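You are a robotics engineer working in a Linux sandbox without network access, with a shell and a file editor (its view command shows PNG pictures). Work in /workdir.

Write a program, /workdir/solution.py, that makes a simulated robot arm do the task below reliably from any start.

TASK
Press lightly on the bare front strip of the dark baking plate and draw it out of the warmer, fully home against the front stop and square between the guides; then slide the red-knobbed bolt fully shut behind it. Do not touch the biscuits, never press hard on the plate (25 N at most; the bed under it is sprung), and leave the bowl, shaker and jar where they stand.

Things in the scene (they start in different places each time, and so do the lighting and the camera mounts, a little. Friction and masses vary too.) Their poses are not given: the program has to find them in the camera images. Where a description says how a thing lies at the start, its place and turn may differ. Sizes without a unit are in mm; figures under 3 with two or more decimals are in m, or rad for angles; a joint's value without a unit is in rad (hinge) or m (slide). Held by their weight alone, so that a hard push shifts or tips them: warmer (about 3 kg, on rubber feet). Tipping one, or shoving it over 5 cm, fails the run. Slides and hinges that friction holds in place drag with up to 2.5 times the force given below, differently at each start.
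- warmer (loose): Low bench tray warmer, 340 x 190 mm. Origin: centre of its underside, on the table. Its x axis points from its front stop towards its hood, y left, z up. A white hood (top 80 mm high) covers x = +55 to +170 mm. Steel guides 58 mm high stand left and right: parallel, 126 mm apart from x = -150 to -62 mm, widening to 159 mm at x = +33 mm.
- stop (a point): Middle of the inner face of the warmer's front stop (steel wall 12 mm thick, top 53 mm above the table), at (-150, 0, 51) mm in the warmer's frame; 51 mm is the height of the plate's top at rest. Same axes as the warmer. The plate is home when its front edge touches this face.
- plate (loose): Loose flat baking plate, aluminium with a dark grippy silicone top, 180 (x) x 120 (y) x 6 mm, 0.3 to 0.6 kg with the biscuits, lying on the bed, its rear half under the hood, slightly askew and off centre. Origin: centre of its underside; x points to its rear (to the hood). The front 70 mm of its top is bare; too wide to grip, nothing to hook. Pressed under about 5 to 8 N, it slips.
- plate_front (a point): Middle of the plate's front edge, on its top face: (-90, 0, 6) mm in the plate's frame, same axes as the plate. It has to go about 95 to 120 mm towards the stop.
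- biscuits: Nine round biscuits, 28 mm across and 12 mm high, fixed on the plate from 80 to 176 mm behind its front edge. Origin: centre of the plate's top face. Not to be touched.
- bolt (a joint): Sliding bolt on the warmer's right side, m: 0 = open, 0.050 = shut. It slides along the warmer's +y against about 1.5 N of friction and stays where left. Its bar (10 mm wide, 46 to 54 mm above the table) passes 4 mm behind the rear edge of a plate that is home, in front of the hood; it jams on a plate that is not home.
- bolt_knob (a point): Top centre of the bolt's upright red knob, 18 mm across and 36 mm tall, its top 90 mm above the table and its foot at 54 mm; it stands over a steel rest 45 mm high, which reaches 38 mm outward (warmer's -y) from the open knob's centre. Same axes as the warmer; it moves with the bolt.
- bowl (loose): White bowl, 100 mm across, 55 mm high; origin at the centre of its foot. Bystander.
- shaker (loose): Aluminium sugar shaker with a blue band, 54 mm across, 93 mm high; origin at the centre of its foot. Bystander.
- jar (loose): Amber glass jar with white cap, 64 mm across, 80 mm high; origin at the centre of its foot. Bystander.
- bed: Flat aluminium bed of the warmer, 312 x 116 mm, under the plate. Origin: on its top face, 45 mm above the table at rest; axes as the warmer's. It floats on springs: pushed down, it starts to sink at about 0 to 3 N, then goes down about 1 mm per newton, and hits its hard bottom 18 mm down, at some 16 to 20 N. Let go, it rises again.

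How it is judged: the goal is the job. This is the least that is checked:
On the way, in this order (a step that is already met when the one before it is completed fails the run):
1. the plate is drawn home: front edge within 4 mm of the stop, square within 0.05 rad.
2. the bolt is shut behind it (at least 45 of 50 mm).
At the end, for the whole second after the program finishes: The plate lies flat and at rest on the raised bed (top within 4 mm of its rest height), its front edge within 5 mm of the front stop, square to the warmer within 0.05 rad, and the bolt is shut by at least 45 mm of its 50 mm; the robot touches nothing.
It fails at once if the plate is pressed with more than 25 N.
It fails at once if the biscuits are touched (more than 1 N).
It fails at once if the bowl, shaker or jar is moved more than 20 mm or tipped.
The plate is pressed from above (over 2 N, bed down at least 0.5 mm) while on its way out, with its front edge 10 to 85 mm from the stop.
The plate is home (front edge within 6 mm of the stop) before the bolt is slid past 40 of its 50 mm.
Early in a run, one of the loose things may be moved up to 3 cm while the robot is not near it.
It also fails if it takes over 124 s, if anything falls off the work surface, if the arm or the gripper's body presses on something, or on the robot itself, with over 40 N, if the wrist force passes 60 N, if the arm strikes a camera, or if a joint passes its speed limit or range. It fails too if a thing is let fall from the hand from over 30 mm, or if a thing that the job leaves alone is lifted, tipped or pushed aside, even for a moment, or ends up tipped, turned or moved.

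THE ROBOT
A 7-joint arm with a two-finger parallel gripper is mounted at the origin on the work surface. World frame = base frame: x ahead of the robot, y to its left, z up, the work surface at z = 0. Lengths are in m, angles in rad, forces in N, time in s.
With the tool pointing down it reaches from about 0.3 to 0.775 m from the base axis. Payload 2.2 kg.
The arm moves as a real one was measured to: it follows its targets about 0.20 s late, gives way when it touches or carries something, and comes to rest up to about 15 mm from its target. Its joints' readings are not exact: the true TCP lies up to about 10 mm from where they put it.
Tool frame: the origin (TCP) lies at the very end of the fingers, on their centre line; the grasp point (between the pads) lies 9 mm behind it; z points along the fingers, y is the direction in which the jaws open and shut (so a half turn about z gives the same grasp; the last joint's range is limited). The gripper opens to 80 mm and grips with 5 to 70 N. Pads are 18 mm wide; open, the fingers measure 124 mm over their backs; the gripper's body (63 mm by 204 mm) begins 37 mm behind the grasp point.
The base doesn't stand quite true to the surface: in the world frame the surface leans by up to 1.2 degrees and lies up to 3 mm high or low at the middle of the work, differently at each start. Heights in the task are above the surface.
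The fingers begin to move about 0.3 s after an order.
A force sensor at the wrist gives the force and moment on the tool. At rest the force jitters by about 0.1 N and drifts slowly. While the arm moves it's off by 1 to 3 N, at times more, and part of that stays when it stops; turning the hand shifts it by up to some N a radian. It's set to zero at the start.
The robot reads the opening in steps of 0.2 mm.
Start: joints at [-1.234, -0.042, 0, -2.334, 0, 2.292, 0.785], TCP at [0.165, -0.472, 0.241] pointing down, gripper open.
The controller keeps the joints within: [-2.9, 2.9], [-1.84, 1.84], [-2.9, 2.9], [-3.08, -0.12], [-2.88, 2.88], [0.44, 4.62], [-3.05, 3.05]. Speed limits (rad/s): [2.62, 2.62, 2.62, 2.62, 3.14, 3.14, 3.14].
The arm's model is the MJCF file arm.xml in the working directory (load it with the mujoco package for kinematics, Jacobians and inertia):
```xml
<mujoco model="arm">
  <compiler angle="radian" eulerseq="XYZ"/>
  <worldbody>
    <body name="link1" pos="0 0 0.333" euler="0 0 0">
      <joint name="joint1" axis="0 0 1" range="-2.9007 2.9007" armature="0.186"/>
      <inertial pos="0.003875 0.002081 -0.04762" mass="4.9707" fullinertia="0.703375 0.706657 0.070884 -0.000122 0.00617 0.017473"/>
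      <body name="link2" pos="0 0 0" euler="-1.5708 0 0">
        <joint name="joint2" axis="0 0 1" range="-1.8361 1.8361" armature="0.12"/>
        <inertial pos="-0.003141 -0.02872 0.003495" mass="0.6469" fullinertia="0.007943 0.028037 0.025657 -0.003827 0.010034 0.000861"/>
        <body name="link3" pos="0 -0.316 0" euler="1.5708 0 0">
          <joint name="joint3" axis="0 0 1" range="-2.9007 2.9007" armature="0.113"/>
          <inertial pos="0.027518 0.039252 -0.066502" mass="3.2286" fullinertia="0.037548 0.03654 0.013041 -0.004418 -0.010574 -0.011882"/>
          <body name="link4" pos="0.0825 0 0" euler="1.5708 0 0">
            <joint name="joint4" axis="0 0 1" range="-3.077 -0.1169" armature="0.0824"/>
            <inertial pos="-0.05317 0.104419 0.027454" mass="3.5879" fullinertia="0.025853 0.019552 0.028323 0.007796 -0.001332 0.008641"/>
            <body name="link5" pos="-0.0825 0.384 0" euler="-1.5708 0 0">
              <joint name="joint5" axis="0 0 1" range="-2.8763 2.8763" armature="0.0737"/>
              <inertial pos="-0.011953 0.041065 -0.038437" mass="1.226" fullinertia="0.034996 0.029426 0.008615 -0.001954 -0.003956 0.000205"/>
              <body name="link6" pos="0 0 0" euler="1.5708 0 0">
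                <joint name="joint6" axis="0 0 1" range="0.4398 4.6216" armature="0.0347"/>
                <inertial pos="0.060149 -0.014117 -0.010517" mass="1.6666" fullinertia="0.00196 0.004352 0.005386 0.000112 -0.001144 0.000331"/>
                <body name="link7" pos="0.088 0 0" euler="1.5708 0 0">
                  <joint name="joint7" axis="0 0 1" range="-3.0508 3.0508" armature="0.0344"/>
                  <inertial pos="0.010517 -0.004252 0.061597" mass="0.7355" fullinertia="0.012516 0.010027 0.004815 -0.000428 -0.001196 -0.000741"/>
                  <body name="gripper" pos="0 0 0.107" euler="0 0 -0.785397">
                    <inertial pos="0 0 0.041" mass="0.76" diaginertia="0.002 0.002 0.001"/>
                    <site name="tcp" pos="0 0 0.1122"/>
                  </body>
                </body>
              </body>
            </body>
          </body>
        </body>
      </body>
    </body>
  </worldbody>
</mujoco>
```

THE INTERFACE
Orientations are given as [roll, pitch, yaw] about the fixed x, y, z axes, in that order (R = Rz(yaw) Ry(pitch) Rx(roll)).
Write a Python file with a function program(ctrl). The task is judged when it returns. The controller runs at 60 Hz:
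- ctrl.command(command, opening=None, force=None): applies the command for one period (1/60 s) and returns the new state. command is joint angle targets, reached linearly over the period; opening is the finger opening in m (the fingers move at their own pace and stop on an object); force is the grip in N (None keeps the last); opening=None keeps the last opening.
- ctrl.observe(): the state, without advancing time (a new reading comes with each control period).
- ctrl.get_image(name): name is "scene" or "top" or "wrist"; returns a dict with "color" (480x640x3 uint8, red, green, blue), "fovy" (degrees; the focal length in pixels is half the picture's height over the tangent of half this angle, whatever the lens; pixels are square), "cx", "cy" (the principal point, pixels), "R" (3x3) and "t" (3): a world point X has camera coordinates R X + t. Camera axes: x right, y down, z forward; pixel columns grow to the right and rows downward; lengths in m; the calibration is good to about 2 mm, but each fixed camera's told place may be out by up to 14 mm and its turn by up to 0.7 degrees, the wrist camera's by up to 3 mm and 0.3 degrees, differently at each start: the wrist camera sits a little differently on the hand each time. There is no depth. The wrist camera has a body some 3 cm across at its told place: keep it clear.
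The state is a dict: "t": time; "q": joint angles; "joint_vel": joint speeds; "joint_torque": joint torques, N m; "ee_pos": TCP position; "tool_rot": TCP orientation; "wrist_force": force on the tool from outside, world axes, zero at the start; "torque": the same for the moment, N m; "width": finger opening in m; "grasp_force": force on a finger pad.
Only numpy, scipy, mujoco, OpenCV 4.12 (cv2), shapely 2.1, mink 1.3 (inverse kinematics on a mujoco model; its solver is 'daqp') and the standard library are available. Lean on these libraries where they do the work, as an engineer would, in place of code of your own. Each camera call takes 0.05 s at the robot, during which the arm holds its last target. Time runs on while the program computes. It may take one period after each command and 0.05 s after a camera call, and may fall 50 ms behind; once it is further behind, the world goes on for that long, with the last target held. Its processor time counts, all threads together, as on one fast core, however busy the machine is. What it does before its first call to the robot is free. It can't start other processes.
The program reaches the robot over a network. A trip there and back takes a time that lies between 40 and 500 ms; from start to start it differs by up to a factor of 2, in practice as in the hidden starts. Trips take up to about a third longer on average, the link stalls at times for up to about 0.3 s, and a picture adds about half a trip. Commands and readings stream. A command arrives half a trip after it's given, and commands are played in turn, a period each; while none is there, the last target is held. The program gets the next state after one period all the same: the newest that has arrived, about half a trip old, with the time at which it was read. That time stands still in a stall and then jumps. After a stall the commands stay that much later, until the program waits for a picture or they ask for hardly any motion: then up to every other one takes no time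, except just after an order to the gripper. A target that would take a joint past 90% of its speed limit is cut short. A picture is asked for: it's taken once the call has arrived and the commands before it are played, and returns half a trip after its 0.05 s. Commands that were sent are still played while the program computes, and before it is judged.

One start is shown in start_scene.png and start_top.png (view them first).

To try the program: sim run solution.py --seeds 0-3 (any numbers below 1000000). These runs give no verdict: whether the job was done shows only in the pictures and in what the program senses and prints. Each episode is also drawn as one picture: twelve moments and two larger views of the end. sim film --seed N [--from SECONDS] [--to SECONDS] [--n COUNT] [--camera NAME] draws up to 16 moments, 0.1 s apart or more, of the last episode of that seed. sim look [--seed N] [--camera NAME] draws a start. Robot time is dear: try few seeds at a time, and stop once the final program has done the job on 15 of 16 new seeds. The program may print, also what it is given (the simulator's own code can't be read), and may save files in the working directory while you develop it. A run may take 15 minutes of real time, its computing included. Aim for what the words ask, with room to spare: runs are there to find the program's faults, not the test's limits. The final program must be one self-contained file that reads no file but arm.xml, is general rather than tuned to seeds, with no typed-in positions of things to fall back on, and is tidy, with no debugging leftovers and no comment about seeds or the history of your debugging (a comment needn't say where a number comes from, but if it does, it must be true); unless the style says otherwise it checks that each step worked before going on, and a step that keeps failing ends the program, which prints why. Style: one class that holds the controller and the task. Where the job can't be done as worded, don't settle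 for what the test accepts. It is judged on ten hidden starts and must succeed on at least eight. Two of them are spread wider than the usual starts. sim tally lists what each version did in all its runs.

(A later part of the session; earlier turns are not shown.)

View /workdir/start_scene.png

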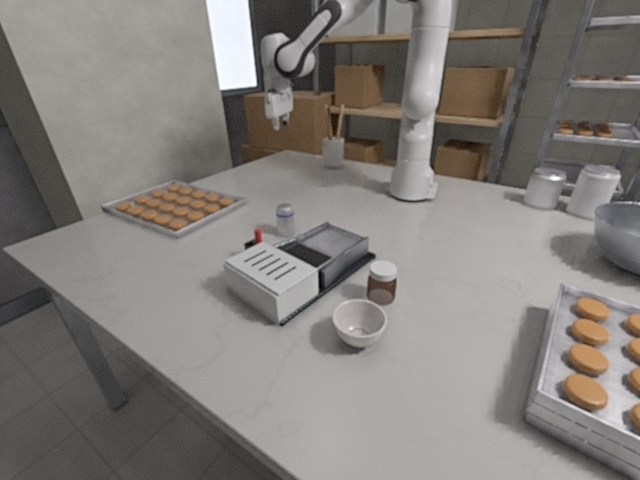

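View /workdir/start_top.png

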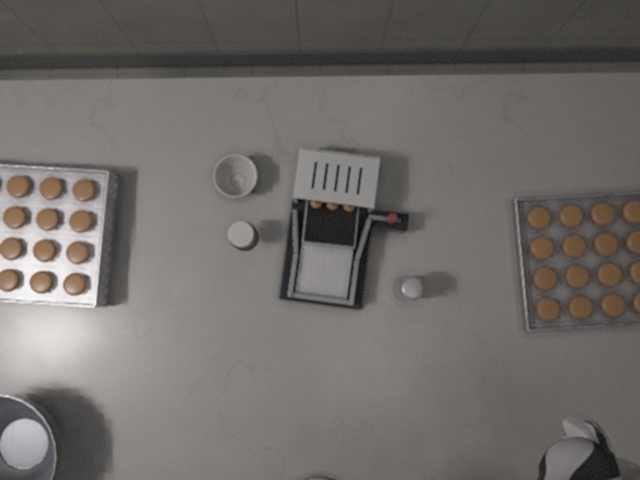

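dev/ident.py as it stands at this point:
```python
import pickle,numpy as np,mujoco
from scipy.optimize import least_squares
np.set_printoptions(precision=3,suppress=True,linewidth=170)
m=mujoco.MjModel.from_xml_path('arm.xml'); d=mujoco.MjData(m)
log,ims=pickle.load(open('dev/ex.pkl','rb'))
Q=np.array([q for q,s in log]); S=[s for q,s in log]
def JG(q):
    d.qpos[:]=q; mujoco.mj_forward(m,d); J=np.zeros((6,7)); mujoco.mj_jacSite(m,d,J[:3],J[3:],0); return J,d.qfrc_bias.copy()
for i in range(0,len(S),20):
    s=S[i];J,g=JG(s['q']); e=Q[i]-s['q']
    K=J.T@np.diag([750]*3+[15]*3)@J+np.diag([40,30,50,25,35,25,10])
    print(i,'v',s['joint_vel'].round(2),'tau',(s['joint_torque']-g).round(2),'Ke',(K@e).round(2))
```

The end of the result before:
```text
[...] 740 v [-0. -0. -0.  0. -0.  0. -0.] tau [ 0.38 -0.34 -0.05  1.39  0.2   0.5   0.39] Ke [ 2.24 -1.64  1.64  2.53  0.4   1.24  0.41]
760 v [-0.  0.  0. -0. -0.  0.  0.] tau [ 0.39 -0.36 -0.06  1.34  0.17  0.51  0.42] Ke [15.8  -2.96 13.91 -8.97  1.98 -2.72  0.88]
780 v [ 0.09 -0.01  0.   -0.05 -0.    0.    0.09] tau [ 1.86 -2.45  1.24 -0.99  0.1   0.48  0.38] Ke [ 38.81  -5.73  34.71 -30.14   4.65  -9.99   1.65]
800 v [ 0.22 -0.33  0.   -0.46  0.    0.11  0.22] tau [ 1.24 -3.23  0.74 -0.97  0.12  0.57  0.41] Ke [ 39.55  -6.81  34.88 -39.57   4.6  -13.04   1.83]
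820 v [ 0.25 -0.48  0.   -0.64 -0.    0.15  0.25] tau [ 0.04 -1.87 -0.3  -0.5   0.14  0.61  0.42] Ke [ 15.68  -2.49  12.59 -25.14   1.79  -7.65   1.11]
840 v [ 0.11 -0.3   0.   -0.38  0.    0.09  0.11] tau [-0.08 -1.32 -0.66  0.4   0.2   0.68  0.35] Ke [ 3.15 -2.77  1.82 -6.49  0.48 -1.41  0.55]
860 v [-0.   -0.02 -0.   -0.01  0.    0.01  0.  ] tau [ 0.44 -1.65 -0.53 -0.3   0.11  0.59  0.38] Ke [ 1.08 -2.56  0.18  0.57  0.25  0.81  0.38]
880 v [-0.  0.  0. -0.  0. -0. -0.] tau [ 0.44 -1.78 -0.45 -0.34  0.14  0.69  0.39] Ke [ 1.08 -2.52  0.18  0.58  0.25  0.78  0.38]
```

```bash
cd /workdir; cat >> dev/ident.py <<'E'
print()
idx=[i for i in range(40,len(S)) if np.abs(Q[i]-Q[i-40]).max()<1e-4]
D=[(JG(S[i]['q']),Q[i]-S[i]['q'],S[i]['joint_torque']) for i in idx]
def r(p):
    return np.concatenate([(J.T@np.diag([p[0]]*3+[p[1]]*3)@J+np.diag([40,30,50,25,35,25,10])*p[2])@e+p[3:]-(t-g) for (J,g),e,t in D])
o=least_squares(r,np.r_[400,15,1,np.zeros(7)]); print(len(idx),o.x,o.fun.reshape(-1,7).std(0))
J=D[-1][0][0]; p=o.x; K=J.T@np.diag([p[0]]*3+[p[1]]*3)@J+np.diag([40,30,50,25,35,25,10])*p[2]
print(J@np.linalg.inv(K)@J.T*1e3)
t=np.array([s['t'] for s in S]);print(np.unique(np.diff(t).round(3),return_counts=True))
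E
python dev/ident.py | tail -12
```

```text
840 v [ 0.11 -0.3   0.   -0.38  0.    0.09  0.11] tau [-0.08 -1.32 -0.66  0.4   0.2   0.68  0.35] Ke [ 3.15 -2.77  1.82 -6.49  0.48 -1.41  0.55]
860 v [-0.   -0.02 -0.   -0.01  0.    0.01  0.  ] tau [ 0.44 -1.65 -0.53 -0.3   0.11  0.59  0.38] Ke [ 1.08 -2.56  0.18  0.57  0.25  0.81  0.38]
880 v [-0.  0.  0. -0.  0. -0. -0.] tau [ 0.44 -1.78 -0.45 -0.34  0.14  0.69  0.39] Ke [ 1.08 -2.52  0.18  0.58  0.25  0.78  0.38]

178 [253.201   2.714   1.226  -0.371  -0.17   -0.149   0.03   -0.004  -0.007   0.013] [0.069 0.169 0.075 0.174 0.084 0.111 0.103]
[[ 2.164 -0.026  1.038  0.517 -4.685 -0.467]
 [-0.026  2.396  0.115  0.259 -0.505  4.118]
 [ 1.038  0.115  2.025  0.44  -4.137  0.005]
 [ 0.517  0.259  0.44   6.875 -1.982 -7.523]
 [-4.685 -0.505 -4.137 -1.982 24.561 -0.835]
 [-0.467  4.118  0.005 -7.523 -0.835 87.347]]
(array([0.   , 0.008, 0.017, 0.025, 0.033, 0.042, 0.05 , 0.058, 0.067, 0.075, 0.1  , 0.533, 0.583, 1.917]), array([ 74,  45, 716,   9,  11,   7,   5,   3,   4,   7,   4,   1,   2,   1]))
```

```bash
cd /workdir; cat > solution.py <<'E'
"""Draw the baking plate home in the tray warmer, then shut the bolt behind it.

The warmer and the plate are found by fitting edge models to pictures: roughly
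in the top camera, finely in the wrist camera. The shut fingertips press on the
plate under force control and drag it to the stop, then push the bolt's knob.
Every step is checked in a new wrist picture.

Units: m, rad, N, s. A pose is a 4x4 matrix.
"""
from collections import deque
from itertools import product

import cv2
import mink
import mujoco
import numpy as np
from scipy.ndimage import map_coordinates
from scipy.optimize import least_squares
from scipy.spatial.transform import Rotation

MM = 1e-3
DT = 1 / 60

# The warmer, in its own frame.
STOP_X = -150 * MM
PLATE_TOP = 51 * MM
KNOB_OPEN = np.array([39, -133, 90]) * MM      # top centre
KNOB_RADIUS = 9 * MM
KNOB_HEIGHT = 36 * MM
BOLT_TRAVEL = 50 * MM
PLATE_RIM = 2.5                                # mm of bright metal round the dark top


class Failure(Exception):
    """A step cannot be completed; the message says why."""


def pose(xyz, yaw=0.0, roll=0.0, pitch=0.0):
    matrix = np.eye(4)
    matrix[:3, :3] = Rotation.from_euler("xyz", [roll, pitch, yaw]).as_matrix()
    matrix[:3, 3] = xyz
    return matrix


def apply(matrix, points):
    return np.asarray(points) @ matrix[:3, :3].T + matrix[:3, 3]


def yaw_of(matrix):
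    return np.arctan2(matrix[1, 0], matrix[0, 0])


def edge_model(edges, spacing=4.0):
    """Sample edges (start, end, in mm; brighter on their left, seen from above).

    Returns an (n, 3, 3) array: each sample, and a point just along and just
    across the edge from it.
    """
    samples = []
    for start, end in edges:
        start, end = np.array(start, float), np.array(end, float)
        length = np.linalg.norm(end - start)
        along = (end - start) / length
        across = np.cross([0, 0, 1], along)
        for point in np.linspace(start, end, max(2, round(length / spacing))):
            samples.append([point, point + along, point + across])
    return np.array(samples) * MM


def mirrored(edges):
    """The edges together with their mirror images in the xz plane."""
    return edges + [((b[0], -b[1], b[2]), (a[0], -a[1], a[2])) for a, b in edges]


def warmer_model():
    edges = mirrored([
        ((-155, 63, 58), (-66, 63, 58)),        # guides, inner top edge
        ((-58, 63.7, 58), (28, 78.6, 58)),
        ((-66, 73, 58), (-155, 73, 58)),        # guides, outer top edge
        ((26, 88.4, 58), (-58, 73.8, 58)),
        ((-150, 0, 53), (-150, 55, 53)),        # stop, inner top edge
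        ((55, 85, 80), (55, 0, 80)),            # hood, front top edge
        ((165, 90, 80), (60, 90, 80)),          # hood, side top edge
    ])
    for y in (-50, -25, 0, 25, 50):             # slots in the hood
        edges += [((86, y + 2.5, 80), (139, y + 2.5, 80)),
                  ((139, y - 2.5, 80), (86, y - 2.5, 80)),
                  ((82.5, y - 1, 80), (82.5, y + 1, 80))]
    return edge_model(edges)


def plate_model():
    """Outline of the bare dark strip, from the middle of the plate's front edge."""
    side = 60 - PLATE_RIM
    return edge_model(mirrored([((PLATE_RIM, 0, 0), (PLATE_RIM, side - 4, 0)),
                                ((6, side, 0), (78, side, 0))]), spacing=2.5)


class Picture:
    """A calibrated picture, with the means to fit models to it."""

    def __init__(self, image):
        self.R, self.t = np.array(image["R"]), np.array(image["t"])
        self.centre = np.array([image["cx"], image["cy"]])
        colour = image["color"].astype(np.float32)
        self.focal = colour.shape[0] / 2 / np.tan(np.radians(image["fovy"]) / 2)
        self.grey = colour.mean(axis=2)
        red, green, blue = cv2.GaussianBlur(colour, (0, 0), 0.8).transpose(2, 0, 1)
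        self.red = (red > 1.6 * green + 5) & (red > 1.6 * blue + 5) & (green < 1.25 * blue + 6)

    def project(self, points):
        seen = points @ self.R.T + self.t
        return seen[..., :2] / seen[..., 2:] * self.focal + self.centre

    def at_height(self, pixel, z):
        origin = -self.R.T @ self.t
        ray = self.R.T @ np.append((pixel - self.centre) / self.focal, 1)
        return origin + ray * (z - origin[2]) / ray[2]

    def gradient(self, blur):
        """Gradient of the log brightness, which hardly depends on the lighting."""
        level = np.log(cv2.GaussianBlur(self.grey, (0, 0), blur) + 15)
        return np.gradient(level, axis=1), np.gradient(level, axis=0)

    def edges(self, model, placed):
        """Pixels of a placed model's samples, and their normals towards the bright side."""
        pixel, along, across = self.project(apply(placed, model)).transpose(1, 0, 2)
        normal = (along - pixel)[:, ::-1] * [1, -1]
        normal *= np.sign(np.sum(normal * (across - pixel), axis=1, keepdims=True))
        return pixel, normal / np.linalg.norm(normal, axis=1, keepdims=True)

    @staticmethod
    def contrast(gradient, pixels, normal):
        """Gradient along the normals at (..., n, 2) pixels; zero outside the picture."""
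        where = [pixels[..., 1], pixels[..., 0]]
        return sum(map_coordinates(g, where, order=1) * n for g, n in zip(gradient, normal.T))

    def search(self, model, guesses, shifts, blur):
        """The guessed pose and shift (in that pose's frame) that match the edges best."""
        gradient = self.gradient(blur)
        best_score, best = -np.inf, None
        for guess in guesses:
            _, normal = self.edges(model, guess)
            pixels = self.project(apply(guess, model[:, 0] + shifts[:, None]))
            scores = np.tanh(self.contrast(gradient, pixels, normal) * blur / 0.15).mean(axis=1)
            if scores.max() > best_score:
                best_score, best = scores.max(), guess @ pose(shifts[scores.argmax()])
        return best

    def refine(self, model, place, start, spread):
        """Fit the parameters of place(), a pose, to the picture's edges.

        spread is how far each parameter is expected to lie from start.
        Returns the parameters and the share of the samples that lie on an edge.
        """
        gradient = self.gradient(0.8)
        values = np.array(start, float)
        for reach in (6, 4, 3, 2, 2):
            pixel, normal = self.edges(model, place(values))
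            steps = np.arange(-reach, reach + 0.1, 0.2)
            profile = self.contrast(gradient, pixel + steps[:, None, None] * normal, normal)
            padded = np.pad(profile, ((3, 3), (0, 0)), mode="edge")
            profile = sum(padded[i:i + len(steps)] for i in range(7)) / 7
            peak, strength = profile.argmax(axis=0), profile.max(axis=0)
            found = (strength > 0.025) & (peak > 0) & (peak < len(steps) - 1)
            target = pixel + steps[peak, None] * normal

            def misses(trial):
                offset = self.project(apply(place(trial), model[:, 0])) - target
                return np.sum(offset * normal, axis=1)[found]

            values = least_squares(lambda v: np.append(misses(v), (v - start) / spread), values,
                                   loss="cauchy", f_scale=reach / 4, x_scale=spread).x
        return values, np.sum(np.abs(misses(values)) < 1) / len(model)


def grid(xs, ys):
    return np.array(list(product(xs, ys, [0]))) * MM
E
cat > dev/tv.py <<'E'
import sys; sys.path[:0]=['.','dev']
from solution import *
import pickle,time
W=warmer_model(); P=plate_model()
def coarse(pic):
    n,lab,st,cen=cv2.connectedComponentsWithStats(pic.red.astype('u1'))
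    order=np.argsort(-st[1:,4])[:3]+1
    gs=[pose(pic.at_height(cen[i],.075)*[1,1,0],y)@pose(-KNOB_OPEN*[1,1,0]) for i in order for y in np.arange(-1.0,1.0,.025)]
    return pic.search(W,gs,grid(range(-6,7,3),range(-6,7,3)),1.5),st[order,4]
def draw(pic,im,mods,k=2):
    o=cv2.resize(im['color'][...,::-1],None,fx=k,fy=k,interpolation=cv2.INTER_CUBIC)
    for m,T,c in mods:
        for p in pic.edges(m,T)[0]: cv2.circle(o,tuple(((p+.5)*k-.5).round().astype(int)),1,c,-1)
    return o
if __name__=='__main__':
  log,ims=pickle.load(open('dev/ex.pkl','rb')); out=[]
  for s in range(24):
    im=dict(ims[0][1]); im['color']=cv2.imread(f'dev/top/{s}.png')[...,::-1]
    t=time.process_time(); pic=Picture(im); T,a=coarse(pic)
    v,sh=pic.refine(W,lambda v:T@pose([v[0],v[1],0],v[2]),np.zeros(3),np.array([.01,.01,.05]))
    T=T@pose([v[0],v[1],0],v[2]); print(s,T[:2,3].round(3),round(yaw_of(T),3),round(sh,2),a,round(time.process_time()-t,2))
    out.append(draw(pic,im,[(W,T,(0,255,0))],1)[90:390,170:490])
  cv2.imwrite('dev/m.png',np.vstack([np.hstack(out[r*6:r*6+6]) for r in range(4)]))
E
python dev/tv.py
```

View /workdir/dev/m.png

```text
0 [ 0.61  -0.069] -0.3 0.9 [32] 0.42
1 [0.576 0.033] 0.252 0.8 [34] 0.38
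2 [ 0.623 -0.156] -0.255 0.66 [38] 0.42
3 [0.617 0.03 ] 0.041 0.89 [28] 0.38
4 [0.579 0.022] -0.223 0.89 [29] 0.38
5 [ 0.648 -0.032] -0.122 0.85 [39] 0.35
6 [ 0.58 -0.06] -0.094 0.75 [12] 0.37
7 [0.579 0.018] -0.189 0.77 [43] 0.33
8 [0.593 0.044] 0.152 0.88 [38] 0.29
9 [0.598 0.054] 0.155 0.88 [25] 0.31
10 [ 0.563 -0.11 ] 0.096 0.94 [23] 0.3
11 [ 0.578 -0.077] 0.188 0.9 [25] 0.29
12 [0.648 0.14 ] -0.204 0.63 [24] 0.31
13 [0.612 0.074] 0.081 0.92 [16] 0.31
14 [ 0.562 -0.149] 0.215 0.81 [55] 0.33
Traceback (most recent call last):
  File "/workdir/dev/tv.py", line 20, in <module>
    v,sh=pic.refine(W,lambda v:T@pose([v[0],v[1],0],v[2]),np.zeros(3),np.array([.01,.01,.05]))
         ~~~~~~~~~~^^^^^^^^^^^^^^^^^^^^^^^^^^^^^^^^^^^^^^^^^^^^^^^^^^^^^^^^^^^^^^^^^^^^^^^^^^^
  File "/workdir/solution.py", line 159, in refine
    pixel, normal = self.edges(model, place(values))
                                      ~~~~~^^^^^^^^
  File "/workdir/dev/tv.py", line 20, in <lambda>
    v,sh=pic.refine(W,lambda v:T@pose([v[0],v[1],0],v[2]),np.zeros(3),np.array([.01,.01,.05]))
                               ~^~~~~~~~~~~~~~~~~~~~~~~~~
ValueError: matmul: Input operand 0 does not have enough dimensions (has 0, gufunc core with signature (n?,k),(k,m?)->(n?,m?) requires 1)
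```

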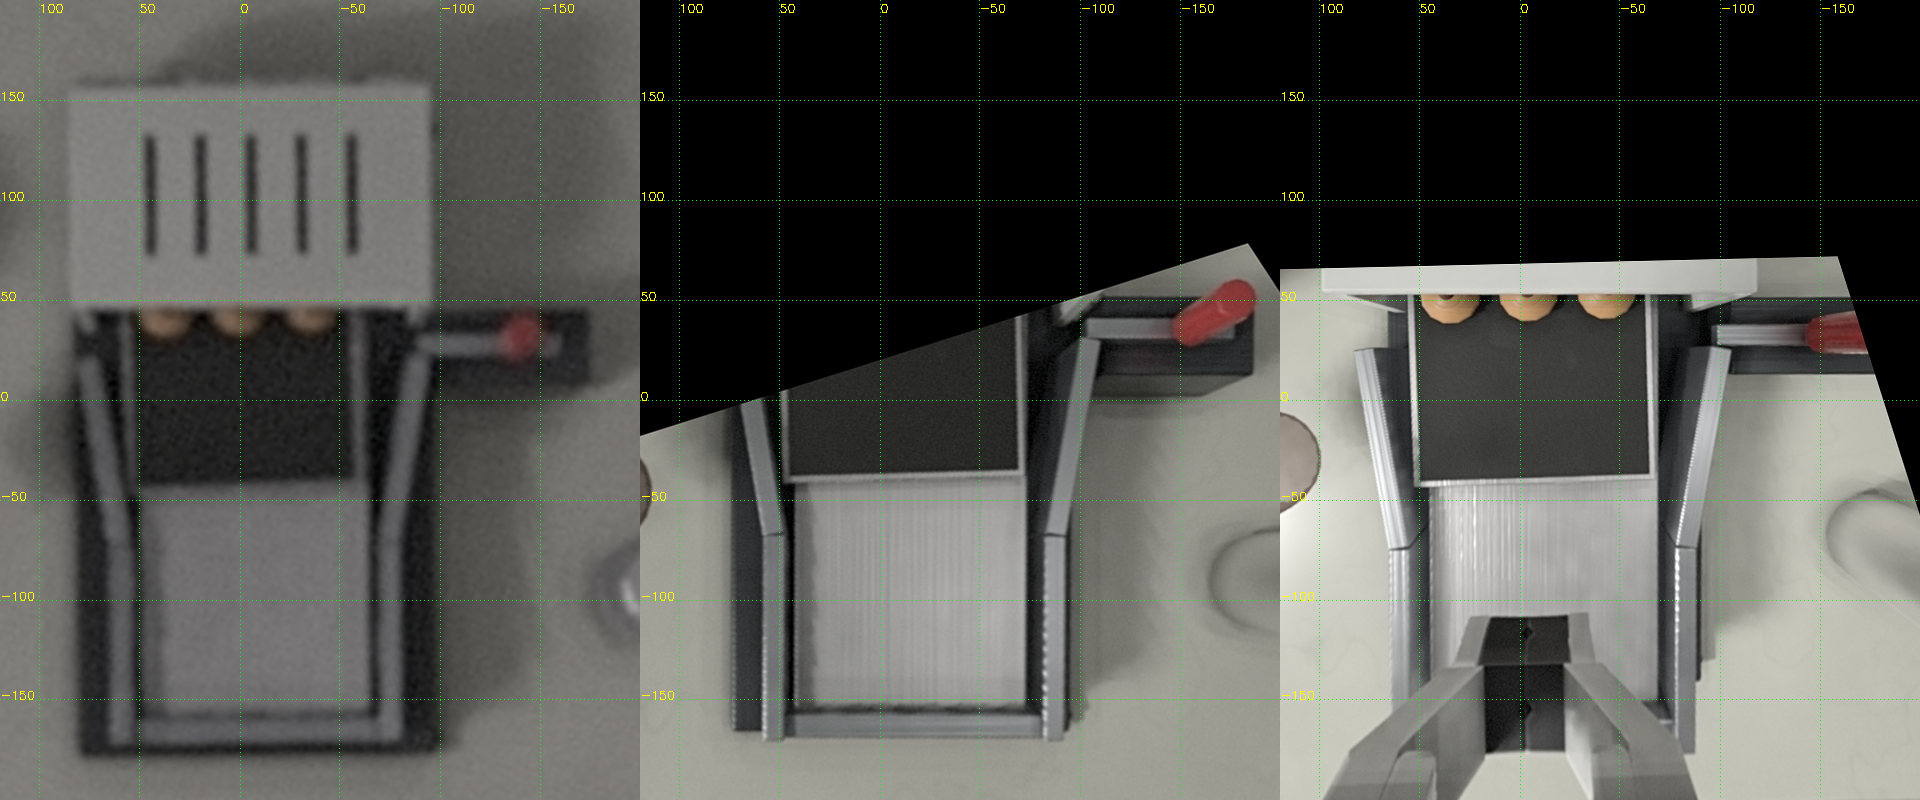

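```bash
cd /workdir; python - <<'E'
import re
s=open('solution.py').read()
s=s.replace("""        self.red = (red > 1.6 * green + 5) & (red > 1.6 * blue + 5) & (green < 1.25 * blue + 6)
""","""        self.redness = (red - green - np.abs(green - blue)) / (red + 20)
""")
s=s.replace("""    def gradient(self, blur):""","""    def reddest_spots(self, count, size):
        \"\"\"Pixels of the reddest spots of about this size (px), best first.\"\"\"
        level = cv2.GaussianBlur(self.redness, (0, 0), size / 2)
        rows, columns = np.nonzero(level == cv2.dilate(level, np.ones((15, 15), np.uint8)))
        best = np.argsort(-level[rows, columns])[:count]
        return np.column_stack([columns[best], rows[best]])

    def gradient(self, blur):""")
open('solution.py','w').write(s)
s=open('dev/tv.py').read()
a=s.index("    n,lab,st"); b=s.index("def draw")
s=s[:a]+"""    C=-pic.R.T@pic.t; sp=pic.reddest_spots(3,.018*pic.focal/C[2])
    gs=[pose(pic.at_height(p,.075)*[1,1,0],y)@pose(-KNOB_OPEN*[1,1,0]) for p in sp for y in np.arange(-1.0,1.0,.025)]
    return pic.search(W,gs,grid(range(-6,7,3),range(-6,7,3)),1.5),[round(float(pic.redness[p[1],p[0]]),2) for p in sp]
"""+s[b:]
open('dev/tv.py','w').write(s)
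E
python dev/tv.py
```

View /workdir/dev/m.png

```text
0 [ 0.61  -0.069] -0.3 0.9 [0.42, 0.06, 0.04] 0.89
1 [0.576 0.033] 0.252 0.8 [0.41, 0.02, 0.03] 0.85
2 [ 0.623 -0.156] -0.255 0.67 [0.41, 0.05, 0.06] 0.74
3 [0.617 0.03 ] 0.041 0.89 [0.4, 0.04, 0.04] 0.8
4 [0.579 0.022] -0.223 0.89 [0.42, 0.07, 0.08] 0.94
5 [ 0.648 -0.032] -0.122 0.85 [0.42, 0.04, 0.04] 0.87
6 [ 0.58 -0.06] -0.094 0.75 [0.36, 0.06, 0.03] 0.78
7 [0.579 0.018] -0.189 0.75 [0.45, 0.06, 0.05] 0.74
8 [0.593 0.044] 0.152 0.88 [0.43, 0.04, 0.04] 0.73
9 [0.598 0.054] 0.154 0.88 [0.39, 0.04, 0.04] 0.83
10 [ 0.563 -0.11 ] 0.096 0.94 [0.39, 0.04, 0.04] 0.77
11 [ 0.578 -0.077] 0.188 0.9 [0.39, 0.04, 0.04] 0.74
12 [0.648 0.14 ] -0.204 0.63 [0.4, 0.07, 0.04] 0.8
13 [0.612 0.074] 0.081 0.92 [0.39, 0.04, 0.04] 0.66
14 [ 0.562 -0.149] 0.215 0.8 [0.45, 0.09, 0.08] 0.69
15 [0.593 0.019] -0.241 0.96 [0.33, 0.05, 0.04] 0.67
16 [ 0.603 -0.033] -0.041 0.68 [0.41, 0.06, 0.05] 0.73
17 [ 0.595 -0.116] -0.106 0.95 [0.4, 0.05, 0.05] 0.67
18 [0.59  0.087] -0.228 0.84 [0.39, 0.06, 0.05] 0.65
19 [0.625 0.123] -0.261 0.83 [0.36, 0.05, 0.05] 0.63
20 [ 0.567 -0.008] -0.138 0.9 [0.4, 0.05, 0.04] 0.65
21 [0.618 0.128] 0.041 0.91 [0.35, 0.05, 0.06] 0.75
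22 [ 0.625 -0.084] 0.091 0.9 [0.41, 0.06, 0.03] 0.84
23 [0.567 0.064] -0.24 0.67 [0.39, 0.08, 0.05] 0.72
```

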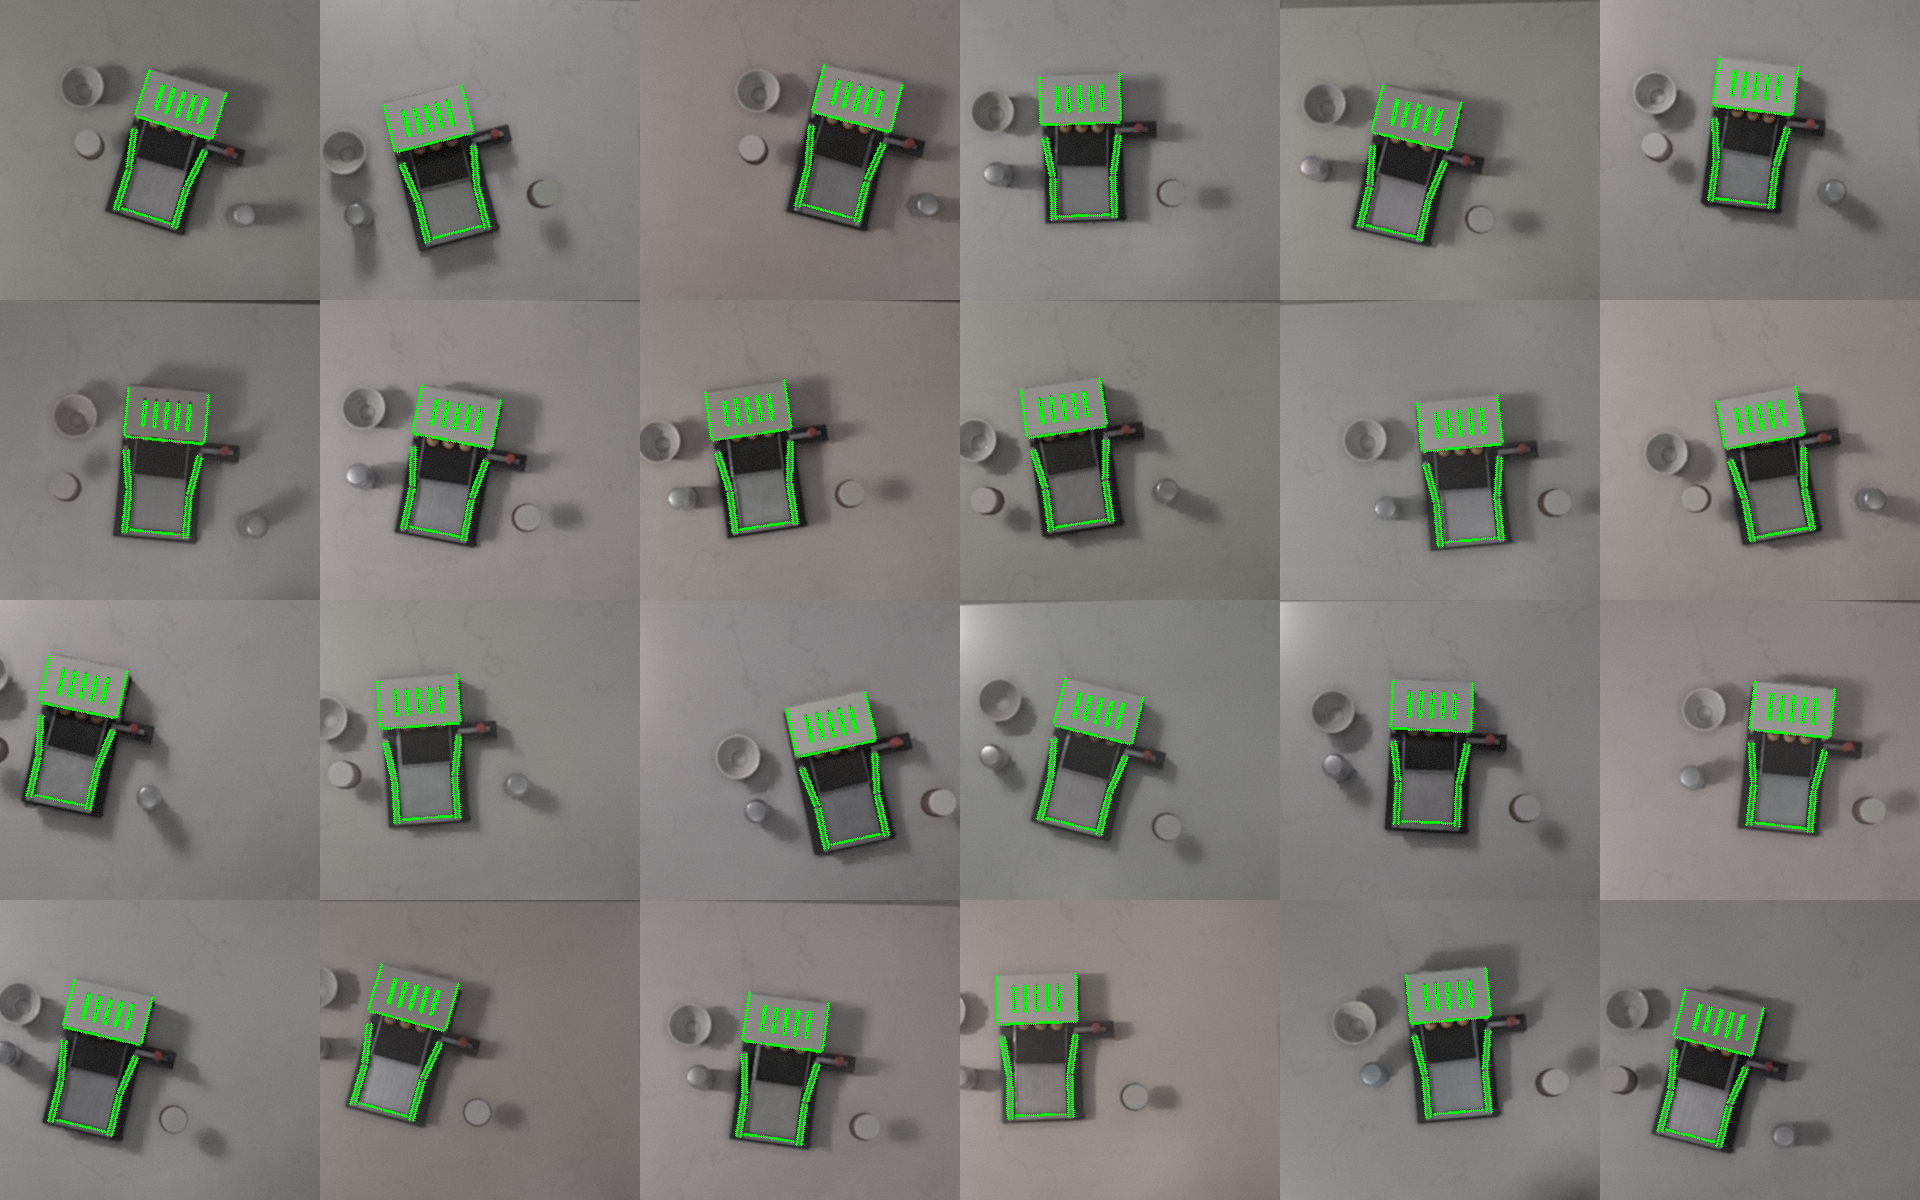

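```bash
cd /workdir; cat > solution.py <<'E'
"""Draw the baking plate home in the tray warmer, then shut the bolt behind it.

The warmer and the plate are found by fitting edge models to pictures: roughly
in the top camera, finely in the wrist camera. The shut fingertips press on the
plate under force control and drag it to the stop, then push the bolt's knob.
Each of the two steps is checked in a new wrist picture.

Units: m, rad, N, s. A pose is a 4x4 matrix. Places are in the warmer's frame
unless they are said to be in the world's.
"""
from collections import deque
from itertools import product
from types import SimpleNamespace

import cv2
import mink
import mujoco
import numpy as np
from scipy.ndimage import map_coordinates, uniform_filter1d
from scipy.optimize import least_squares
from scipy.spatial.transform import Rotation

MM = 1e-3
DT = 1 / 60
X, Y, Z = np.eye(3)

# The warmer.
STOP_X = -150 * MM
PLATE_TOP = 51 * MM
KNOB_OPEN = np.array([39, -133, 90]) * MM       # top centre
KNOB_RADIUS = 9 * MM
KNOB_HEIGHT = 36 * MM
BOLT_TRAVEL = 50 * MM

# The hand.
OPEN, SHUT = 80 * MM, 0.0
FINGER_BACK = 14 * MM                           # from the TCP, with the jaws shut

# The plan.
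VIEWPOINT = np.array([15, 0, 225]) * MM         # the wrist camera sees the whole warmer
CLEAR_Z = 125 * MM                              # fingertips above everything on the table
PRESS_INSET = 38 * MM                           # behind the plate's front edge
PRESS_FORCE = 12.0
PUSH_Z = 72 * MM
PUSH_FORCE = 8.0
HOME_GAP, HOME_SKEW = 2 * MM, 0.025
BOLT_SHUT = 47.5 * MM
TRIES = 3


def pose(xyz, yaw=0.0, pitch=0.0, roll=0.0):
    matrix = np.eye(4)
    matrix[:3, :3] = Rotation.from_euler("xyz", [roll, pitch, yaw]).as_matrix()
    matrix[:3, 3] = xyz
    return matrix


def apply(matrix, points):
    return np.asarray(points) @ matrix[:3, :3].T + matrix[:3, 3]


def yaw_of(matrix):
    return np.arctan2(matrix[1, 0], matrix[0, 0])


def ease(u):
    """Minimum-jerk progress from 0 to 1."""
    u = np.clip(u, 0, 1)
    return u ** 3 * (10 - 15 * u + 6 * u * u)


# ---------------------------------------------------------------- edge models

def edge_model(left_half, spacing):
    """Sample edges and their mirror images in the xz plane.

    An edge is (start, end) in mm and is brighter on its left, seen from above.
    Returns an (n, 3, 3) array: each sample, and a point just along and a point
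    just across the edge from it.
    """
    left_half = np.array(left_half, float)
    samples = []
    for start, end in np.concatenate([left_half, left_half[:, ::-1] * [1, -1, 1]]):
        length = np.linalg.norm(end - start)
        along = (end - start) / length
        for point in np.linspace(start, end, round(length / spacing)):
            samples.append([point, point + along, point + np.cross(Z, along)])
    return np.array(samples) * MM


WARMER_EDGES = edge_model([
    ((-155, 63, 58), (-66, 63, 58)),            # guide, inner top edges
    ((-58, 63.7, 58), (28, 78.6, 58)),
    ((-66, 73, 58), (-155, 73, 58)),            # guide, outer top edges
    ((26, 88.4, 58), (-58, 73.8, 58)),
    ((-150, 2, 53), (-150, 55, 53)),            # stop, inner top edge
    ((55, 85, 80), (55, 2, 80)),                # hood, top edges
    ((165, 90, 80), (60, 90, 80)),
    *[((86, y + 2.5, 80), (139, y + 2.5, 80)) for y in (-50, -25, 0, 25, 50)],  # its slots
], spacing=4)

# The bare strip's dark top inside its bright rim, from the middle of the front edge.
PLATE_EDGES = edge_model([((2.5, 1, 0), (2.5, 53, 0)), ((6, 57.5, 0), (78, 57.5, 0))], spacing=2.5)


# --------------------------------------------------------------------- vision

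def make_view(image):
    """A picture's calibration, with its brightness and redness."""
    colour = image["color"].astype(np.float32)
    red, green, blue = cv2.GaussianBlur(colour, (0, 0), 0.8).transpose(2, 0, 1)
    R, t = np.array(image["R"]), np.array(image["t"])
    return SimpleNamespace(
        R=R, t=t, origin=-R.T @ t, centre=np.array([image["cx"], image["cy"]]),
        focal=colour.shape[0] / 2 / np.tan(np.radians(image["fovy"]) / 2),
        grey=colour.mean(axis=2), redness=(red - green - np.abs(green - blue)) / (red + 20))


def project(view, points):
    seen = points @ view.R.T + view.t
    return seen[..., :2] / seen[..., 2:] * view.focal + view.centre


def log_gradient(view, blur):
    """Gradient of the log brightness, which hardly depends on the lighting."""
    level = np.log(cv2.GaussianBlur(view.grey, (0, 0), blur) + 15)
    return np.gradient(level, axis=1), np.gradient(level, axis=0)


def project_edges(view, model, placed):
    """Pixels of a placed model's samples, and their normals towards the bright side."""
    pixel, along, across = project(view, apply(placed, model)).transpose(1, 0, 2)
    normal = (along - pixel)[:, ::-1] * [1, -1]
    normal *= np.sign(np.sum(normal * (across - pixel), axis=1, keepdims=True))
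    return pixel, normal / np.linalg.norm(normal, axis=1, keepdims=True)


def contrast(gradient, pixels, normal):
    """Gradient along the normals at (..., n, 2) pixels; zero outside the picture."""
    where = [pixels[..., 1], pixels[..., 0]]
    return sum(map_coordinates(g, where, order=1) * n for g, n in zip(gradient, normal.T))


def search(view, model, guesses, xs, ys):
    """Of the guessed world poses, each shifted over a grid (mm), the one that fits best."""
    gradient = log_gradient(view, 1.5)
    shifts = np.array(list(product(xs, ys, [0]))) * MM
    candidates = []
    for guess in guesses:
        _, normal = project_edges(view, model, guess)
        pixels = project(view, apply(guess, model[:, 0] + shifts[:, None]))
        scores = np.tanh(10 * contrast(gradient, pixels, normal)).mean(axis=1)
        candidates.append((scores.max(), guess @ pose(shifts[scores.argmax()])))
    return max(candidates, key=lambda candidate: candidate[0])[1]


def refine(view, model, start, spread):
    """Fit a model's world pose to the picture's edges.

    spread is how far it may lie from start in x, y, z, yaw, pitch and roll.
    Returns the pose and the share of the model's samples that lie on an edge.
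    """
    def placed(values):
        change = values * spread
        return start @ pose(change[:3], *change[3:])

    gradient = log_gradient(view, 0.8)
    values = np.zeros(6)
    for reach in (6, 4, 3, 2, 2):
        pixel, normal = project_edges(view, model, placed(values))
        steps = np.linspace(-reach, reach, 10 * reach + 1)
        profile = contrast(gradient, pixel + steps[:, None, None] * normal, normal)
        profile = uniform_filter1d(profile, 7, axis=0)
        peak = profile.argmax(axis=0)
        found = (profile.max(axis=0) > 0.025) & (peak > 0) & (peak < len(steps) - 1)
        target = pixel + steps[peak, None] * normal

        def misses(trial):
            offset = project(view, apply(placed(trial), model[:, 0])) - target
            return np.sum(offset * normal, axis=1)[found]

        values = least_squares(lambda trial: np.append(misses(trial), trial), values,
                               loss="cauchy", f_scale=reach / 4).x
    return placed(values), np.sum(np.abs(misses(values)) < 1) / len(model)


def guess_warmer(view):
    """Rough world pose of the warmer, turned about its open knob: the reddest spot."""
    level = cv2.GaussianBlur(view.redness, (0, 0), KNOB_RADIUS * view.focal / view.origin[2])
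    pixel = np.array(cv2.minMaxLoc(level)[3])
    ray = view.R.T @ np.append((pixel - view.centre) / view.focal, 1)
    knob = view.origin + ray * (KNOB_OPEN[2] - KNOB_HEIGHT / 2 - view.origin[2]) / ray[2]
    guesses = [pose(knob * (X + Y), yaw) @ pose(-KNOB_OPEN * (X + Y))
               for yaw in np.arange(-1.2, 1.2, 0.02)]
    return search(view, WARMER_EDGES, guesses, range(-9, 10, 3), range(-9, 10, 3))


def fit_warmer(view, guess):
    """World pose of the warmer, and how well it fits."""
    return refine(view, WARMER_EDGES, guess, np.array([0.01, 0.01, 0.01, 0.05, 0.01, 0.01]))


def fit_plate(view, warmer):
    """Pose of the plate's front edge in the warmer's frame, and how well it fits."""
    guesses = [warmer @ pose([STOP_X, 0, PLATE_TOP], yaw) for yaw in np.arange(-0.18, 0.19, 0.03)]
    guess = search(view, PLATE_EDGES, guesses, range(0, 150, 3), range(-18, 19, 3))
    plate, share = refine(view, PLATE_EDGES, guess, np.array([0.01, 0.01, 0, 0.05, 0, 0]))
    return np.linalg.inv(warmer) @ plate, share


def fit_bolt(view, warmer):
    """The bolt's travel, and the overlap of the knob's outline with the red pixels there."""
    turn = np.linspace(0, 2 * np.pi, 24, endpoint=False)
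    rim = KNOB_OPEN + KNOB_RADIUS * (np.outer(np.cos(turn), X) + np.outer(np.sin(turn), Y))
    knob = np.concatenate([rim, rim - KNOB_HEIGHT * Z])
    red = view.redness > 0.2
    fits = []
    for travel in np.arange(-6 * MM, BOLT_TRAVEL + 6 * MM, 0.5 * MM):
        pixels = project(view, apply(warmer, knob + travel * Y))
        outline = cv2.convexHull(np.round(pixels * 16).astype(np.int32))
        inside = cv2.fillConvexPoly(np.zeros(red.shape, np.uint8), outline, 1, shift=4) > 0
        fits.append((np.count_nonzero(inside & red) / np.count_nonzero(inside | red), travel))
    overlap, travel = max(fits)
    return travel, overlap


# ------------------------------------------------------------------ the robot

class PlateDrawer:
    """The arm's controller and the task.

    The arm is soft and has friction, so a slow outer loop adds a trim to the
    wanted tool pose until the measured pose agrees. Along the axes that are
    steered by force, the trim is left alone.
    """

    def __init__(self, ctrl):
        self.ctrl = ctrl
        model = mujoco.MjModel.from_xml_path("arm.xml")
        self.arm = mink.Configuration(model)
        self.tool_task = mink.FrameTask("tcp", "site", position_cost=1.0, orientation_cost=0.5)
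        self.posture_task = mink.PostureTask(model, cost=[0, 0, 0.05, 0, 0, 0, 0])
        self.limits = [mink.ConfigurationLimit(model)]

        self.state = ctrl.observe()
        self.arm.update(np.array(self.state["q"]))
        self.posture_task.set_target(self.arm.q)
        self.wanted = np.array(self.state["ee_pos"])    # in the world
        self.wanted_yaw = self.state["tool_rot"][2]
        self.trim = np.zeros(6)
        self.lag = 0.9                                  # command to reading; measured in swing_to
        self.history = deque(maxlen=120)
        self.forces = deque([np.zeros(3)], maxlen=8)
        self.force_zero = np.zeros(3)
        self.opening = OPEN

        self.warmer = None                              # in the world
        self.plate = None
        self.bolt = None

    # ---- readings

    @property
    def tip(self):
        return apply(np.linalg.inv(self.warmer), self.state["ee_pos"])

    @property
    def aim(self):
        return apply(np.linalg.inv(self.warmer), self.wanted)

    @property
    def force(self):
        """Smoothed force on the tool."""
        return (np.mean(self.forces, axis=0) - self.force_zero) @ self.warmer[:3, :3]

    # ---- motion

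    def send(self):
        """Command the trimmed pose for one period and take in the new state."""
        turn = Rotation.from_rotvec(self.trim[3:]) * Rotation.from_euler("xyz", [np.pi, 0, self.wanted_yaw])
        self.tool_task.set_target(mink.SE3.from_rotation_and_translation(
            mink.SO3.from_matrix(turn.as_matrix()), self.wanted + self.trim[:3]))
        velocity = mink.solve_ik(self.arm, [self.tool_task, self.posture_task], DT, "daqp",
                                 damping=1e-6, limits=self.limits)
        self.arm.integrate_inplace(velocity, DT)
        self.state = self.ctrl.command(self.arm.q, opening=self.opening)
        self.forces.append(np.array(self.state["wrist_force"]))
        self.history.append((self.wanted.copy(), self.wanted_yaw))

    def servo(self, held=X + Y + Z):
        """One period, trimming the tool's turn and its place along the held axes."""
        before = self.state["t"]
        self.send()
        place, yaw = self.history[-min(len(self.history), round(self.lag / DT))]
        axes = self.warmer[:3, :3]
        miss = axes @ (held * ((place - self.state["ee_pos"]) @ axes))
        turn = (Rotation.from_euler("xyz", [np.pi, 0, yaw])
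                * Rotation.from_euler("xyz", self.state["tool_rot"]).inv()).as_rotvec()
        if self.state["t"] > before:
            limit = np.repeat([40 * MM, 0.15], 3)
            self.trim = np.clip(self.trim + np.append(miss, turn) * 0.6 * DT / self.lag, -limit, limit)

    def shift(self, step):
        self.wanted = self.wanted + self.warmer[:3, :3] @ step

    def force_step(self, error):
        """This period's step towards a surface that is pressed too lightly by error."""
        return np.clip(error * 1.0 * MM / self.lag, -20 * MM, 20 * MM) * DT

    def wait(self, seconds):
        for _ in range(round(seconds / DT)):
            self.send()

    def swing_to(self, place):
        """Swing round the base from the start to a place above the warmer, timing the lag."""
        def polar(point, yaw):
            return np.array([np.hypot(*point[:2]), np.arctan2(point[1], point[0]), point[2], yaw])

        start = polar(self.wanted, self.wanted_yaw)
        end = polar(apply(self.warmer, place), yaw_of(self.warmer))
        periods = round(3.0 / DT)
        sent, read = [], []
        for i in range(periods + round(self.lag / DT)):
            radius, bearing, z, self.wanted_yaw = start + (end - start) * ease(i / periods)
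            self.wanted = np.array([radius * np.cos(bearing), radius * np.sin(bearing), z])
            self.send()
            sent.append(bearing)
            read.append(polar(self.state["ee_pos"], 0)[1])
        behind = np.sum(np.subtract(sent, read)) * DT / (end[1] - start[1])
        self.lag = float(np.clip(behind, 0.35, 1.0))

    def move_to(self, place, speed=0.15):
        """Move in a straight line through free space, at this top speed."""
        start, start_yaw = self.wanted, self.wanted_yaw
        end, end_yaw = apply(self.warmer, place), yaw_of(self.warmer)
        periods = round(max(0.6, 1.9 * np.linalg.norm(end - start) / speed) / DT)
        for i in range(1, periods + 1):
            self.wanted = start + (end - start) * ease(i / periods)
            self.wanted_yaw = start_yaw + (end_yaw - start_yaw) * ease(i / periods)
            self.send()

    def settle(self, tolerance, patience=4.0):
        """Trim until the tip rests where it is wanted, and zero the force there."""
        self.wait(self.lag)
        for _ in range(round(patience / DT)):
            if np.abs(self.tip - self.aim).max() < tolerance:
                break
            self.servo()
        self.wait(self.lag)
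        if np.abs(self.tip - self.aim).max() > 3 * tolerance:
            raise RuntimeError("the arm does not reach its place")
        self.force_zero = np.mean(self.forces, axis=0)

    # ---- looking

    def look(self, camera):
        return make_view(self.ctrl.get_image(camera))

    def survey(self):
        """From the viewpoint, measure the warmer, the plate and the bolt."""
        self.opening = OPEN
        for _ in range(TRIES):
            self.move_to(VIEWPOINT)
            self.wait(self.lag + 0.3)
            view = self.look("wrist")
            guesses = [self.warmer @ pose(np.zeros(3), yaw) for yaw in (-0.02, 0, 0.02)]
            guess = search(view, WARMER_EDGES, guesses, range(-15, 16, 3), range(-15, 16, 3))
            warmer, share = fit_warmer(view, guess)
            if share < 0.5:
                warmer, share = max((warmer, share), fit_warmer(view, guess_warmer(view)), key=lambda fit: fit[1])
            plate, plate_share = fit_plate(view, warmer)
            bolt, overlap = fit_bolt(view, warmer)
            if share > 0.4:
                self.warmer = warmer
                if plate_share > 0.6 and overlap > 0.4:
                    self.plate, self.bolt = plate, bolt
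                    return
        raise RuntimeError("the warmer, plate and knob cannot be made out in the wrist camera")

    def find_warmer(self):
        for _ in range(TRIES):
            view = self.look("top")
            warmer, share = refine(view, WARMER_EDGES, guess_warmer(view),
                                   np.array([0.01, 0.01, 0, 0.05, 0, 0]))
            if share > 0.35:
                self.warmer = warmer
                return
        raise RuntimeError("the warmer cannot be found in the top camera")

    # ---- the plate

    def plate_gap(self):
        return self.plate[0, 3] - STOP_X

    def plate_is_home(self):
        return self.plate_gap() < HOME_GAP and abs(yaw_of(self.plate)) < HOME_SKEW

    def press(self, force):
        """Go down until the plate is pressed with this force."""
        for _ in range(round(12 / DT)):
            if self.force[2] > force - 1:
                return
            if self.tip[2] < PLATE_TOP - 25 * MM:
                break
            self.shift(-Z * self.force_step(force - self.force[2]))
            self.servo(held=X + Y)
        raise RuntimeError("the plate cannot be pressed")

    def drag(self, force, end):
        """Drag the pressed plate until the fingers pass end, or the plate holds them back."""
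        start = self.aim
        for i in range(round(20 / DT)):
            left = self.tip[0] - end[0]
            if left < -5 * MM or self.force[0] > 15:
                return
            speed = (18 * MM if left > 25 * MM else 7 * MM) * min(1, i * DT)
            centred = ease((start[0] - self.aim[0]) / (40 * MM))
            self.shift(np.array([-speed * DT,
                                 start[1] + (end[1] - start[1]) * centred - self.aim[1],
                                 -self.force_step(force - self.force[2])]))
            self.servo(held=Y)

    def let_go(self):
        """Ease the pull and the pressure together, so that the fingers do not skid, and rise."""
        for _ in range(round(6 / DT)):
            if self.force[2] < 1.5:
                break
            self.shift(X * self.force_step(self.force[0] - 0.3 * self.force[2]) + Z * 12 * MM * DT)
            self.servo(held=Y)
        self.move_to(self.aim * (X + Y) + CLEAR_Z * Z)

    def draw_plate(self, force):
        spot = apply(self.plate, PRESS_INSET * X)
        free_trim = self.trim.copy()
        self.opening = SHUT
        self.move_to(spot + 25 * MM * Z)
        self.settle(3 * MM)
        try:
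            self.press(force)
            self.drag(force, np.array([STOP_X + PRESS_INSET, 0]))
        finally:
            self.let_go()

    # ---- the bolt

    def push_bolt(self):
        """Push the knob along with the back of a finger until the bolt is at its end."""
        touch = np.array([KNOB_OPEN[0], KNOB_OPEN[1] + self.bolt - KNOB_RADIUS - FINGER_BACK, PUSH_Z])
        start = touch - 15 * MM * Y
        end_y = touch[1] - self.bolt + BOLT_TRAVEL
        self.opening = SHUT
        self.move_to(start * (X + Y) + CLEAR_Z * Z)
        self.settle(4 * MM)
        self.move_to(start, speed=0.08)
        self.settle(2.5 * MM)
        for _ in range(round(14 / DT)):
            resistance = -self.force[1]
            if resistance > PUSH_FORCE or self.tip[1] > end_y + 8 * MM:
                break
            self.shift(Y * (15 * MM if self.aim[1] < end_y else 6 * MM) * DT)
            self.servo(held=X + Z)
        self.move_to(np.array([start[0], self.tip[1] - 15 * MM, PUSH_Z]), speed=0.08)
        self.move_to(self.aim * (X + Y) + CLEAR_Z * Z)

    # ---- the task

    def run(self):
        self.find_warmer()
        self.swing_to(VIEWPOINT)
        self.survey()

        for attempt in range(TRIES):
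            self.draw_plate(PRESS_FORCE + attempt)
            self.survey()
            if self.plate_is_home():
                break
        else:
            raise RuntimeError(f"the plate stays {self.plate_gap() / MM:.1f} mm from the stop, "
                               f"{yaw_of(self.plate):.3f} rad askew")

        for _ in range(TRIES):
            self.push_bolt()
            self.survey()
            if self.bolt > BOLT_SHUT:
                break
        else:
            raise RuntimeError(f"the bolt sticks at {self.bolt / MM:.1f} mm")


def program(ctrl):
    try:
        PlateDrawer(ctrl).run()
    except RuntimeError as reason:
        print(f"Stopped: {reason}.")
E
cat > dev/tail.py <<'E'

# ---- dev logging
import pickle, time, os
class Dev(PlateDrawer):
    LOG=[];IMS=[]
    def send(self):
        super().send(); import sys
        f=sys._getframe(1)
        while f.f_code.co_name in('servo','wait'): f=f.f_back
        self.LOG.append((f.f_code.co_name,self.state['t'],self.tip,self.aim,self.force,self.trim.copy(),self.state,self.arm.q.copy(),self.wanted_yaw))
    def look(self,c):
        im=self.ctrl.get_image(c); self.IMS.append((c,im,self.warmer)); return make_view(im)
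    def survey(self):
        super().survey(); w=self.warmer
        print(f"t={self.state['t']:.1f} lag={self.lag:.2f} W={np.round(w[:3,3]*1e3,1)} yaw={yaw_of(w):.3f} gap={self.plate_gap()*1e3:.1f} y={self.plate[1,3]*1e3:.1f} skew={yaw_of(self.plate):.3f} bolt={self.bolt*1e3:.1f}")
def _wrap(f):
    def g(*a):
        r=f(*a); print(' ',f.__name__,round(r[1],2),end=''); return r
    return g
fit_warmer,fit_plate,fit_bolt=map(_wrap,(fit_warmer,fit_plate,fit_bolt))
_program=program; PlateDrawer=Dev
def program(ctrl):
    try: _program(ctrl)
    finally:
        n=f"dev/logs/{time.time():.0f}_{os.getpid()}.pkl"; pickle.dump((Dev.LOG,Dev.IMS),open(n,'wb')); print(n)
E
mkdir -p dev/logs
cat > dev/run.sh <<'E'
cd /workdir; cat solution.py dev/tail.py > dev/devsol.py; sim run dev/devsol.py --seeds $1
E
cat > dev/show.py <<'E'
import sys,pickle,numpy as np,glob
from scipy.spatial.transform import Rotation as R
np.set_printoptions(precision=1,suppress=True,linewidth=170,floatmode='fixed')
L,I=pickle.load(open(sys.argv[1] if sys.argv[1]!='-' else sorted(glob.glob('dev/logs/*'))[-1],'rb'))
for n,t,tip,aim,f,trim,s,q,wy in L[::int(sys.argv[2])]:
    if n=='swing_to':continue
    e=(R.from_euler('xyz',s['tool_rot'])*R.from_euler('xyz',[np.pi,0,wy]).inv()).as_rotvec()
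    print(f'{n:9s}{t:5.1f} tip',tip*1e3,'aim',aim*1e3,'F',f,'rot',(e*1e3).round().astype(int),'trim',(trim*1e3).round().astype(int))
E
cat > dev/ov.py <<'E'
import sys; sys.path[:0]=['.']
from solution import *
import pickle,glob
L,I=pickle.load(open(sys.argv[1] if sys.argv[1]!='-' else sorted(glob.glob('dev/logs/*'))[-1],'rb'))
out=[]
for c,im,w in I[1:]:
    v=make_view(im); g=search(v,WARMER_EDGES,[w@pose(np.zeros(3),y) for y in(-.02,0,.02)],range(-15,16,3),range(-15,16,3)); W,sh=fit_warmer(v,g)
    if sh<.4: W,sh=fit_warmer(v,guess_warmer(v))
    P,ps=fit_plate(v,W); print(sh,ps,P[:3,3],fit_bolt(v,W))
    k=2.4;o=cv2.resize(im['color'][...,::-1],None,fx=k,fy=k,interpolation=cv2.INTER_CUBIC)
    for m,T,col in((WARMER_EDGES,W,(0,255,0)),(PLATE_EDGES,W@P,(255,0,255))):
        for p in project_edges(v,m,T)[0]: cv2.circle(o,tuple(((p+.5)*k-.5).round().astype(int)),1,col,-1)
    out.append(o[:,400:1330])
cv2.imwrite('dev/m.png',np.hstack([out[0],out[-1]]))
E
sh dev/run.sh 0; python dev/show.py - 24; python dev/ov.py -
```

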